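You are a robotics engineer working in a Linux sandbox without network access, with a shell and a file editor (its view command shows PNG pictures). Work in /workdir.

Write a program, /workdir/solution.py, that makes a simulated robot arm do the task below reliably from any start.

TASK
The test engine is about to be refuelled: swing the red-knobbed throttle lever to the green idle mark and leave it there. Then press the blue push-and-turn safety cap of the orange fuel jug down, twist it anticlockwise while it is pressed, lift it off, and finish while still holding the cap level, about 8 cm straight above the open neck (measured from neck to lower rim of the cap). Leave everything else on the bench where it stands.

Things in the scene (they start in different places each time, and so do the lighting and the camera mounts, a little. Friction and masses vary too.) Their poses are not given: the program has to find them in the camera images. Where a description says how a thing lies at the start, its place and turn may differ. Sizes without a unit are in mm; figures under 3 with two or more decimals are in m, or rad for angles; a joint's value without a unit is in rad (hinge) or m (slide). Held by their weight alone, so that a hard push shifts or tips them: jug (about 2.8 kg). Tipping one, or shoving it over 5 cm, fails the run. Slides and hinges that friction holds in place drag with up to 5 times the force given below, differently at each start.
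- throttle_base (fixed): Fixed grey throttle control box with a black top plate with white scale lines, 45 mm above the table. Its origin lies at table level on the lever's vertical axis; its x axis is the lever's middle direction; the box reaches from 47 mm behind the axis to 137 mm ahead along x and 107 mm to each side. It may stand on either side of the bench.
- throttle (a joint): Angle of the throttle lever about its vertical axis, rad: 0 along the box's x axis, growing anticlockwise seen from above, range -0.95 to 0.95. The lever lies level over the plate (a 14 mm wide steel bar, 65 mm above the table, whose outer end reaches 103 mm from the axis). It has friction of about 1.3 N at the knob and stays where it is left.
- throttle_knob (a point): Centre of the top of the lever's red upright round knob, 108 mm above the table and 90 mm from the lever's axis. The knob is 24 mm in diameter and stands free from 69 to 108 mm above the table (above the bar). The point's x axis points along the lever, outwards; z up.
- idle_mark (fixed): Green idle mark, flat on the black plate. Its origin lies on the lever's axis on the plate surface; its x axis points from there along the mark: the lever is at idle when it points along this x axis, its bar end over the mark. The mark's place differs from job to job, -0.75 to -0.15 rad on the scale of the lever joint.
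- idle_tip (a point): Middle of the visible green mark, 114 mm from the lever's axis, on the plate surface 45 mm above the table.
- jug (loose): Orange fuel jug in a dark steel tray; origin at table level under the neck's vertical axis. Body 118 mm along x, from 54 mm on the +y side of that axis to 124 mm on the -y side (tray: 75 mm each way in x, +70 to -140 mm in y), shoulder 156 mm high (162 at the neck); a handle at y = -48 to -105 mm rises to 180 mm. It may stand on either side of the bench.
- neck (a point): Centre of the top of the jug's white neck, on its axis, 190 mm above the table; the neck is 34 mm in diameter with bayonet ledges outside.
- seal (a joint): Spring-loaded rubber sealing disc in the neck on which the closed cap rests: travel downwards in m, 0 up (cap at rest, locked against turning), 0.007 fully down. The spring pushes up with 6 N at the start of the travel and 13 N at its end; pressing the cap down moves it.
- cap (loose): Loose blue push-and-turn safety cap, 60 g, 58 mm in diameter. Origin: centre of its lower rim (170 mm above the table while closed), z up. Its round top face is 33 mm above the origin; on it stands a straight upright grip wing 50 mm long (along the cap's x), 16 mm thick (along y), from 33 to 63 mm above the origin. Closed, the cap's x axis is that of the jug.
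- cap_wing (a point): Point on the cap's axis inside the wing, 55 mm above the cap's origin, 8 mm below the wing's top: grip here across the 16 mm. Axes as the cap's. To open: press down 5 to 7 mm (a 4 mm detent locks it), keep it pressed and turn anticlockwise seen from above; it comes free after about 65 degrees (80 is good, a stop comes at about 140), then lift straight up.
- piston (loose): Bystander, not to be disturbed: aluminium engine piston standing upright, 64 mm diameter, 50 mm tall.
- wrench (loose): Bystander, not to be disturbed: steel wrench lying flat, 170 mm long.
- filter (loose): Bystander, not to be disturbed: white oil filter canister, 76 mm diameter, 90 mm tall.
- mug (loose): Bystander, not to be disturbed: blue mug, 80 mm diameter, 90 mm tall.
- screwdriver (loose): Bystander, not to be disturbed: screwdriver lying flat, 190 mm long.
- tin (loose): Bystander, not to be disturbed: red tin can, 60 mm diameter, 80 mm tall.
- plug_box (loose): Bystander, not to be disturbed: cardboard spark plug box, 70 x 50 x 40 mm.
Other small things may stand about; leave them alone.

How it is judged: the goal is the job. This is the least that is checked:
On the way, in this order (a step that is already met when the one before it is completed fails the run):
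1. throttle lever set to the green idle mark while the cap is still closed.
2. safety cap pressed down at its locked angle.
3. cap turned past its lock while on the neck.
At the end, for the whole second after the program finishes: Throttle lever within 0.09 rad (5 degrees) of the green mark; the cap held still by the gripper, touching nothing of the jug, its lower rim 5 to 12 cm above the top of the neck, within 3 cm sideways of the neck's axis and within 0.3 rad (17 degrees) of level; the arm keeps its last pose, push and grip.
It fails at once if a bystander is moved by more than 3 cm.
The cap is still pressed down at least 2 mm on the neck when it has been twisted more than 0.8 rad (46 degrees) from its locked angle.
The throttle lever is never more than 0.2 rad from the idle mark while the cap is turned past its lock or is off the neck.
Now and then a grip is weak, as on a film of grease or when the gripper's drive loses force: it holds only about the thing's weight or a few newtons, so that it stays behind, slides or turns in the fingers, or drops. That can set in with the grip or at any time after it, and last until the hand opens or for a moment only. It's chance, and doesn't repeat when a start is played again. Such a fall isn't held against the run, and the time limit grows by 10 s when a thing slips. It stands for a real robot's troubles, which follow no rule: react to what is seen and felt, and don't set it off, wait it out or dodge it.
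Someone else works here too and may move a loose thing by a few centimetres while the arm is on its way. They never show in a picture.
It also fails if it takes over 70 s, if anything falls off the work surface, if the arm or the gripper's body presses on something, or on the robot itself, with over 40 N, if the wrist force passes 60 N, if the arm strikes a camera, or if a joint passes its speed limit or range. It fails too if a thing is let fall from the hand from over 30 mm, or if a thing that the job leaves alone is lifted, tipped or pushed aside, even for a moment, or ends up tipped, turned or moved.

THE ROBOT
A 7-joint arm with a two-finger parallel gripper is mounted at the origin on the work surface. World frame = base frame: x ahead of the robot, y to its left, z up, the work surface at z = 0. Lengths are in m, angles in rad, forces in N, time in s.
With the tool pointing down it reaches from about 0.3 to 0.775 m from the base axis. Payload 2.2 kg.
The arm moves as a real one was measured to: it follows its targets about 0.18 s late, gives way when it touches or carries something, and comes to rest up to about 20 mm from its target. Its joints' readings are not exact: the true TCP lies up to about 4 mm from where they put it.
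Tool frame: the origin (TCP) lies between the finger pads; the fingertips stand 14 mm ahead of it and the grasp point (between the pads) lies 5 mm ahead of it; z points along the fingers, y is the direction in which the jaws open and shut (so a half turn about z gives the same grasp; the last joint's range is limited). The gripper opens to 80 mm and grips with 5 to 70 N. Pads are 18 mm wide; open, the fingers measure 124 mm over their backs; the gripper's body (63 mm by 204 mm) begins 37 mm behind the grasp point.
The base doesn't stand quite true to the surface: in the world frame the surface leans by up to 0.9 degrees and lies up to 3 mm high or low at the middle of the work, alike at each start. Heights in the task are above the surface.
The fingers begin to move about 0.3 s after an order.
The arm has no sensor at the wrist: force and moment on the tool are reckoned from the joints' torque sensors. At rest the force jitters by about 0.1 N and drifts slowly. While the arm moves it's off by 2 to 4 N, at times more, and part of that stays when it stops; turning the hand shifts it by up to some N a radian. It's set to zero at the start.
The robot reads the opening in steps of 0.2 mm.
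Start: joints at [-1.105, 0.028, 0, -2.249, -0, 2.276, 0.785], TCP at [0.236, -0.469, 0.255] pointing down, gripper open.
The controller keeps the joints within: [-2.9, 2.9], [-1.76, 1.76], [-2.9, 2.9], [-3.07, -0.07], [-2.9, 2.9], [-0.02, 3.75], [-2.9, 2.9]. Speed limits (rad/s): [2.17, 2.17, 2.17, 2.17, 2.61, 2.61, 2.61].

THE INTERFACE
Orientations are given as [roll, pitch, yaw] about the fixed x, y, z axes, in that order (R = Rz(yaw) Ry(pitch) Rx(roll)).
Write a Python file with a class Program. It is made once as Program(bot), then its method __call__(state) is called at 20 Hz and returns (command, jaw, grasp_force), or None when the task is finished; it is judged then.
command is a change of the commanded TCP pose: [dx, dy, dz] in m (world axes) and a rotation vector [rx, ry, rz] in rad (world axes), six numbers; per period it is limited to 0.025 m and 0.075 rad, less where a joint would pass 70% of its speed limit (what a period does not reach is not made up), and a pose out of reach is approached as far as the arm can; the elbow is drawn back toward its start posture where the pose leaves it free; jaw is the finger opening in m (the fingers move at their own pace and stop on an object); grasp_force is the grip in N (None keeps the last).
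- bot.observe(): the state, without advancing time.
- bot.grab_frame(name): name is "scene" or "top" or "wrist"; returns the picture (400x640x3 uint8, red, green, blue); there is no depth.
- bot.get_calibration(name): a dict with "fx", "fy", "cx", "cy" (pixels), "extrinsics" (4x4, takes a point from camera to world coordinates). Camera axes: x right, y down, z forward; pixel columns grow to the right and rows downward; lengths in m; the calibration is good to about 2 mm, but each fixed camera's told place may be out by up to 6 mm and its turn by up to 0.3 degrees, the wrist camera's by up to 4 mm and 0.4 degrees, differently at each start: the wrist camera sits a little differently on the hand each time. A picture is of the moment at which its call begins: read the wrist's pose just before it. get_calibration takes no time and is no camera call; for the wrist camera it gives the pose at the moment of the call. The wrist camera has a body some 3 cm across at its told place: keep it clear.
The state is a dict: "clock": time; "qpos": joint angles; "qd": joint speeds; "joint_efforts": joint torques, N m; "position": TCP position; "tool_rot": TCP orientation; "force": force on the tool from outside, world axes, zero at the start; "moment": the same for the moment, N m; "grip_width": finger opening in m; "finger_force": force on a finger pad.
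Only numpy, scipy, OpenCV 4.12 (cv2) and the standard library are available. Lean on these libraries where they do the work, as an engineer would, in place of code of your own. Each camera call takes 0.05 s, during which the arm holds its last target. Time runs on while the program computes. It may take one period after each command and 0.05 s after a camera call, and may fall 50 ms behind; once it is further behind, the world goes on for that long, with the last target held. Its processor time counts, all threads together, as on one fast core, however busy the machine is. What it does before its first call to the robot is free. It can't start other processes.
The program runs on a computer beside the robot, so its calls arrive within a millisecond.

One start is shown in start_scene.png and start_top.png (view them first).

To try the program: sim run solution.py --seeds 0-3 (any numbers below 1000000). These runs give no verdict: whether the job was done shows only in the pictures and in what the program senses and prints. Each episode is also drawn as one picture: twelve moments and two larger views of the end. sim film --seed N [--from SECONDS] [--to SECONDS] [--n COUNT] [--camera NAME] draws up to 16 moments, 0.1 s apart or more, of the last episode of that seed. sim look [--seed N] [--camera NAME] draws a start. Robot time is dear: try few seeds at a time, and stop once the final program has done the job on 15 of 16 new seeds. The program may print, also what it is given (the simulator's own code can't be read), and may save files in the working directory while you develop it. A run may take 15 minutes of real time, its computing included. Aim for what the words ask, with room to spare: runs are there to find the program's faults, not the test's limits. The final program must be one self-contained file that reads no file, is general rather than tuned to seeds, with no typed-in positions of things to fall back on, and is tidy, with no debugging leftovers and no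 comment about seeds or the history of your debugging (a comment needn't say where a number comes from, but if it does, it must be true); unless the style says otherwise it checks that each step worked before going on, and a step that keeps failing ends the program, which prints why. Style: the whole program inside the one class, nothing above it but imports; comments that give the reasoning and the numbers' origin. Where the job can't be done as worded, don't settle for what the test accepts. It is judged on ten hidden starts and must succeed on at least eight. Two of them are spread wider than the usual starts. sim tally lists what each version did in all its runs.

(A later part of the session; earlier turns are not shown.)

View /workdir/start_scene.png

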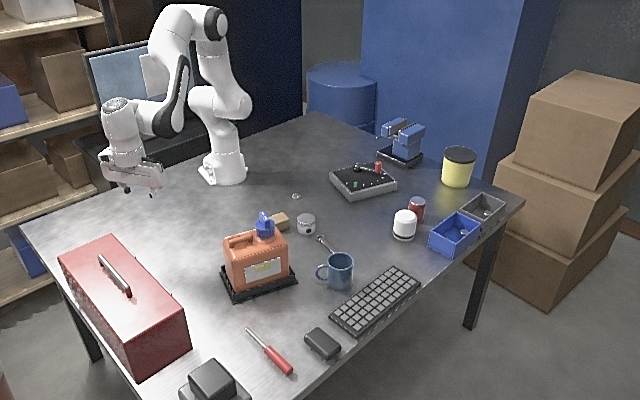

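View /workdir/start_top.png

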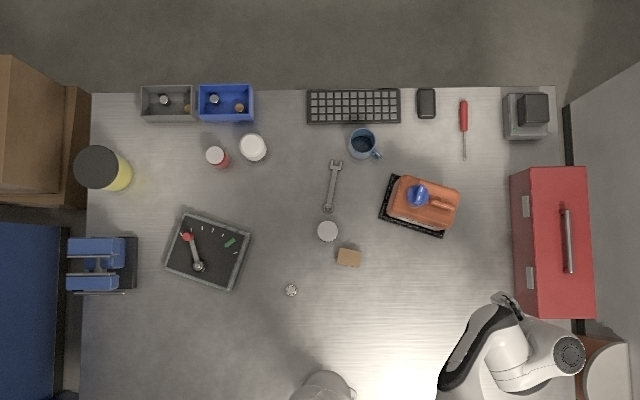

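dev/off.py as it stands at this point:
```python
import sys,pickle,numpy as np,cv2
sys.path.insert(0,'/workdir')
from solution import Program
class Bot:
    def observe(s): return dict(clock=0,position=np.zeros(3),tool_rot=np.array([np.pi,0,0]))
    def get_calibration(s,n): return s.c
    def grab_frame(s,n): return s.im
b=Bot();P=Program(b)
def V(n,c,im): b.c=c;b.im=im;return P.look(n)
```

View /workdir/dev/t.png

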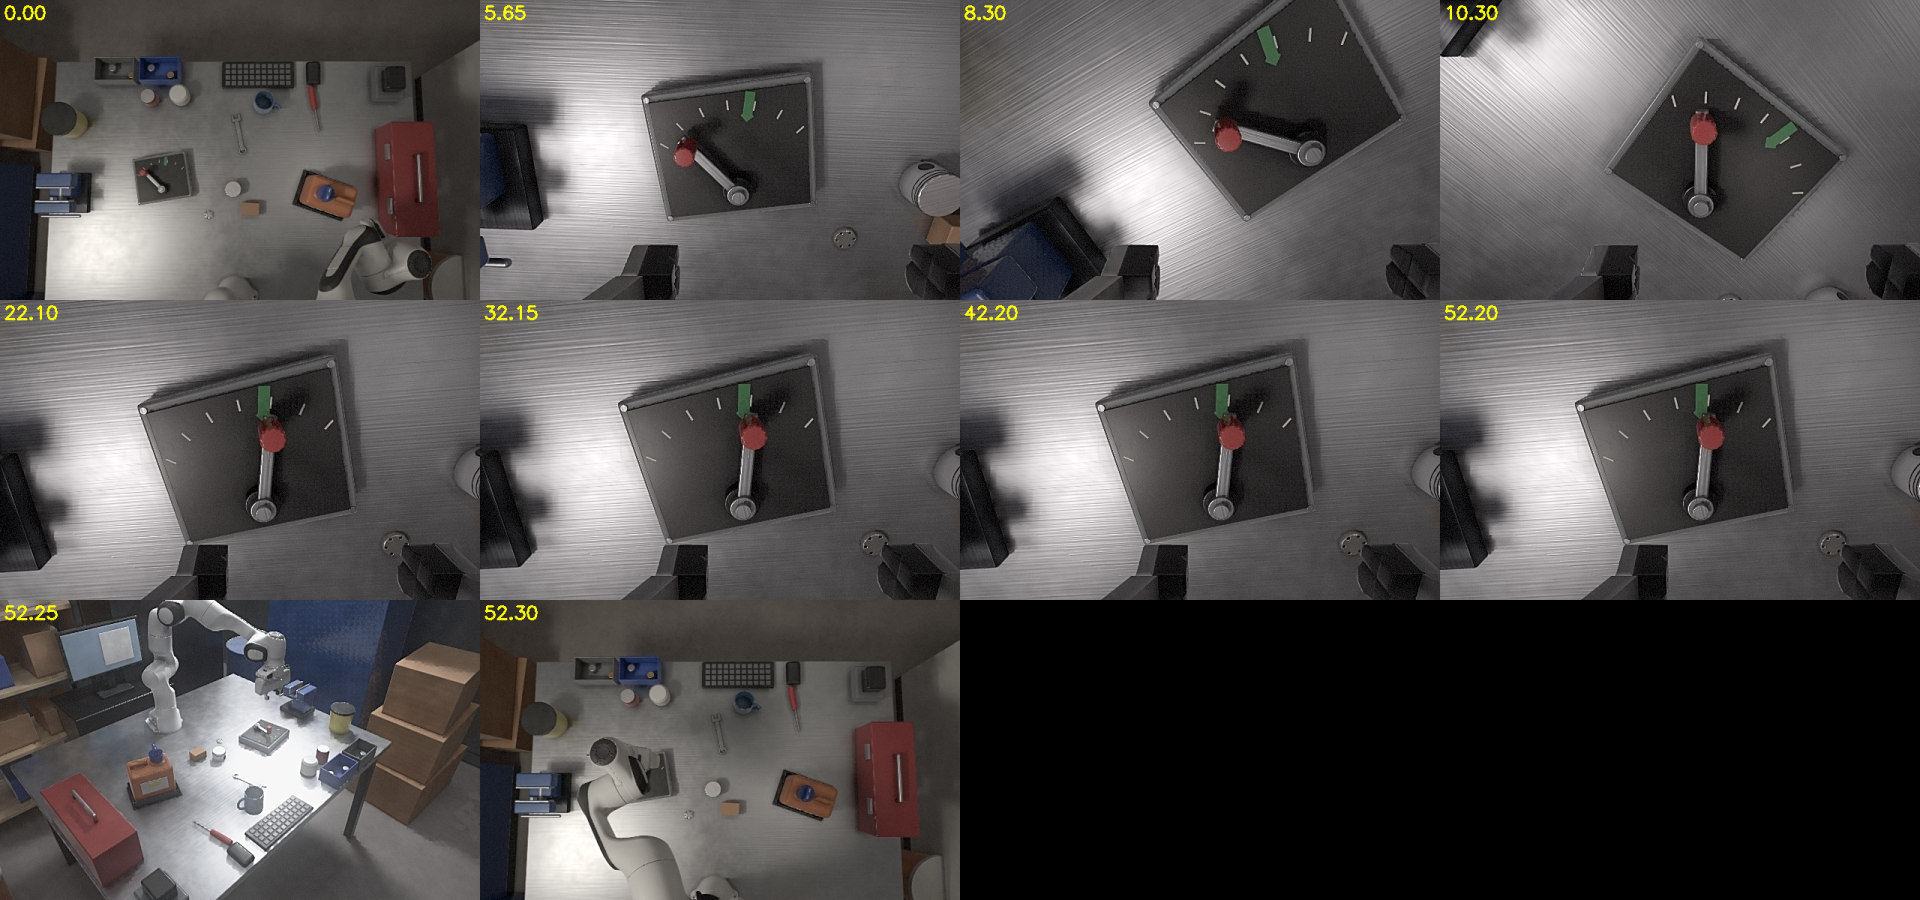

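```bash
cd /workdir; cat > dev/t3.py <<'E'
from off import *
import glob
from scipy.optimize import least_squares
from scipy.spatial.transform import Rotation as R
np.set_printoptions(precision=2,suppress=True,linewidth=200)
log,pics=pickle.load(open('data/ex1.pkl','rb'))
log2,pics2=pickle.load(open(sorted(glob.glob('data/run*'))[0],'rb'))
vs=[(V(p[1],p[2],p[4]),p[3]['position']) for p in pics[1:4]]+[(V(p[0],p[1],p[3]),p[2]['position']) for p in pics2[1:4]]
obs=[]
for v,p in vs:
    k=P.find_knobs(v,.108)[0];m=P.shape(P.find_marks(v,.045)[0])
    obs.append((v,p,P.project(v,np.r_[k,.108]),P.project(v,np.r_[m[0],.045])))
def res(x,tilt):
    o=[]
    for v,p,k,m in obs:
        A,c=P.camera(v,x[:6]);T=R.from_rotvec([x[6]*tilt,x[7]*tilt,0]).as_matrix();A=T@A;c=p+T@(c-p)
        for X,u in ((x[8:11],k),(x[11:14],m)):
            l=(X-c)@A;o+=list(v.centre+v.focal*l[:2]/l[2]-u)
    return np.r_[np.array(o)/.5,x[:3]/.0025,x[3:6]/.004,x[6:8]/.02]
for tilt in (0,1):
    r=least_squares(res,np.r_[np.zeros(8),.48,.34,.108,.53,.26,.045],args=(tilt,),x_scale=1e-3)
    print(r.x[:3]*1e3,np.degrees(r.x[3:8]),r.x[8:]*1e3,r.fun[:24]*.5)
# plant
def series(log,c,T):
    t=np.array([l[0]['clock'] for l in log]);m=np.array([l[0]['position'] for l in log]);k=np.round(t/.05).astype(int)
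    idx=np.searchsorted(k,np.arange(k[-1]+1),side='right')-1
    return c[idx][:T],np.array([np.interp(np.arange(k[-1]+1),k,m[:,j]) for j in range(3)]).T[:T]
S=[series(log,np.array([l[1] for l in log]),330),series(log2[:-1],log2[0][0]['position']+np.cumsum([l[2][0][:3] for l in log2[:-1]],0),280)]
from scipy.signal import lfilter
def sim(x,ax):
    o=[]
    for c,m in S:
        a=[1,x[0],x[1]];b=np.array([0,x[2],x[3],1+x[0]+x[1]-x[2]-x[3]])
        y=lfilter(b,a,c-c[0],axis=0)+c[0];e=(y-m)[:,ax];o.append((e[4:]-e[:-4]).ravel())
    return np.concatenate(o)*1000
for ax in ([0],[1],[2],[0,1,2]):
    r=least_squares(sim,[-1.2,.36,0,.17],args=(ax,));print(ax,r.x.round(3).tolist(),r.fun.std(),sim([-1.18,.348,0,.168],ax).std(),np.abs(np.roots([1,*r.x[:2]])),np.angle(np.roots([1,*r.x[:2]]))*20)
E
python3 dev/t3.py
```

```text
[ 5.19 -5.74 -1.5 ] [-0.85 -1.05 -0.95  0.    0.  ] [482.46 339.5  104.24 529.16 264.94  41.82] [-0.63  0.29 -0.35  0.42 -0.53 -0.8   0.29 -0.41  0.83 -0.06  0.64 -0.03  0.05  1.08  0.19  0.59 -0.69 -0.36  0.67  0.51 -0.56  1.   -0.67 -1.71]
[-1.06 -1.51  0.3 ] [ 0.08  0.11 -0.35  1.24  1.31] [478.28 343.9  104.12 524.1  269.36  40.66] [-0.47 -0.25 -0.38 -0.04  0.01  0.09  0.34  0.23 -0.07 -0.18 -0.09  0.15  0.33  0.64  0.29  0.12 -0.16 -0.29  0.09 -0.15  0.13  0.39  0.03 -0.72]
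[0] [-0.923, 0.297, 0.044, -0.655] 2.6923557560798064 2.898941288471236 [0.54 0.54] [ 11.21 -11.21]
[1] [-1.407, 0.593, 0.096, -0.27] 1.606444548016979 2.328109706349138 [0.77 0.77] [ 8.38 -8.38]
[2] [-1.295, 0.503, 0.043, -0.261] 1.5487590508971925 3.555778932232499 [0.71 0.71] [ 8.41 -8.41]
[0, 1, 2] [-1.356, 0.555, 0.104, -0.342] 2.086615478514595 2.970278539895133 [0.74 0.74] [ 8.55 -8.55]
```

```bash
cd /workdir; cat >> dev/t3.py <<'E'
def sim2(x,d):
    o=[]
    for c,m in S:
        a=[1,x[0],x[1]];b=np.r_[np.zeros(d),1+x[0]+x[1]]
        y=lfilter(b,a,c-c[0],axis=0)+c[0];e=(y-m);o.append((e[4:]-e[:-4]).ravel())
    return np.concatenate(o)*1000
for d in (2,3,4):
    r=least_squares(sim2,[-1.2,.36],args=(d,));print(d,r.x.round(3).tolist(),r.fun.std())
E
python3 dev/t3.py | tail -3
```

```text
2 [-1.569, 0.667] 2.31055199362015
3 [-1.469, 0.611] 2.1262192235733828
4 [-1.313, 0.543] 2.090638001388708
```

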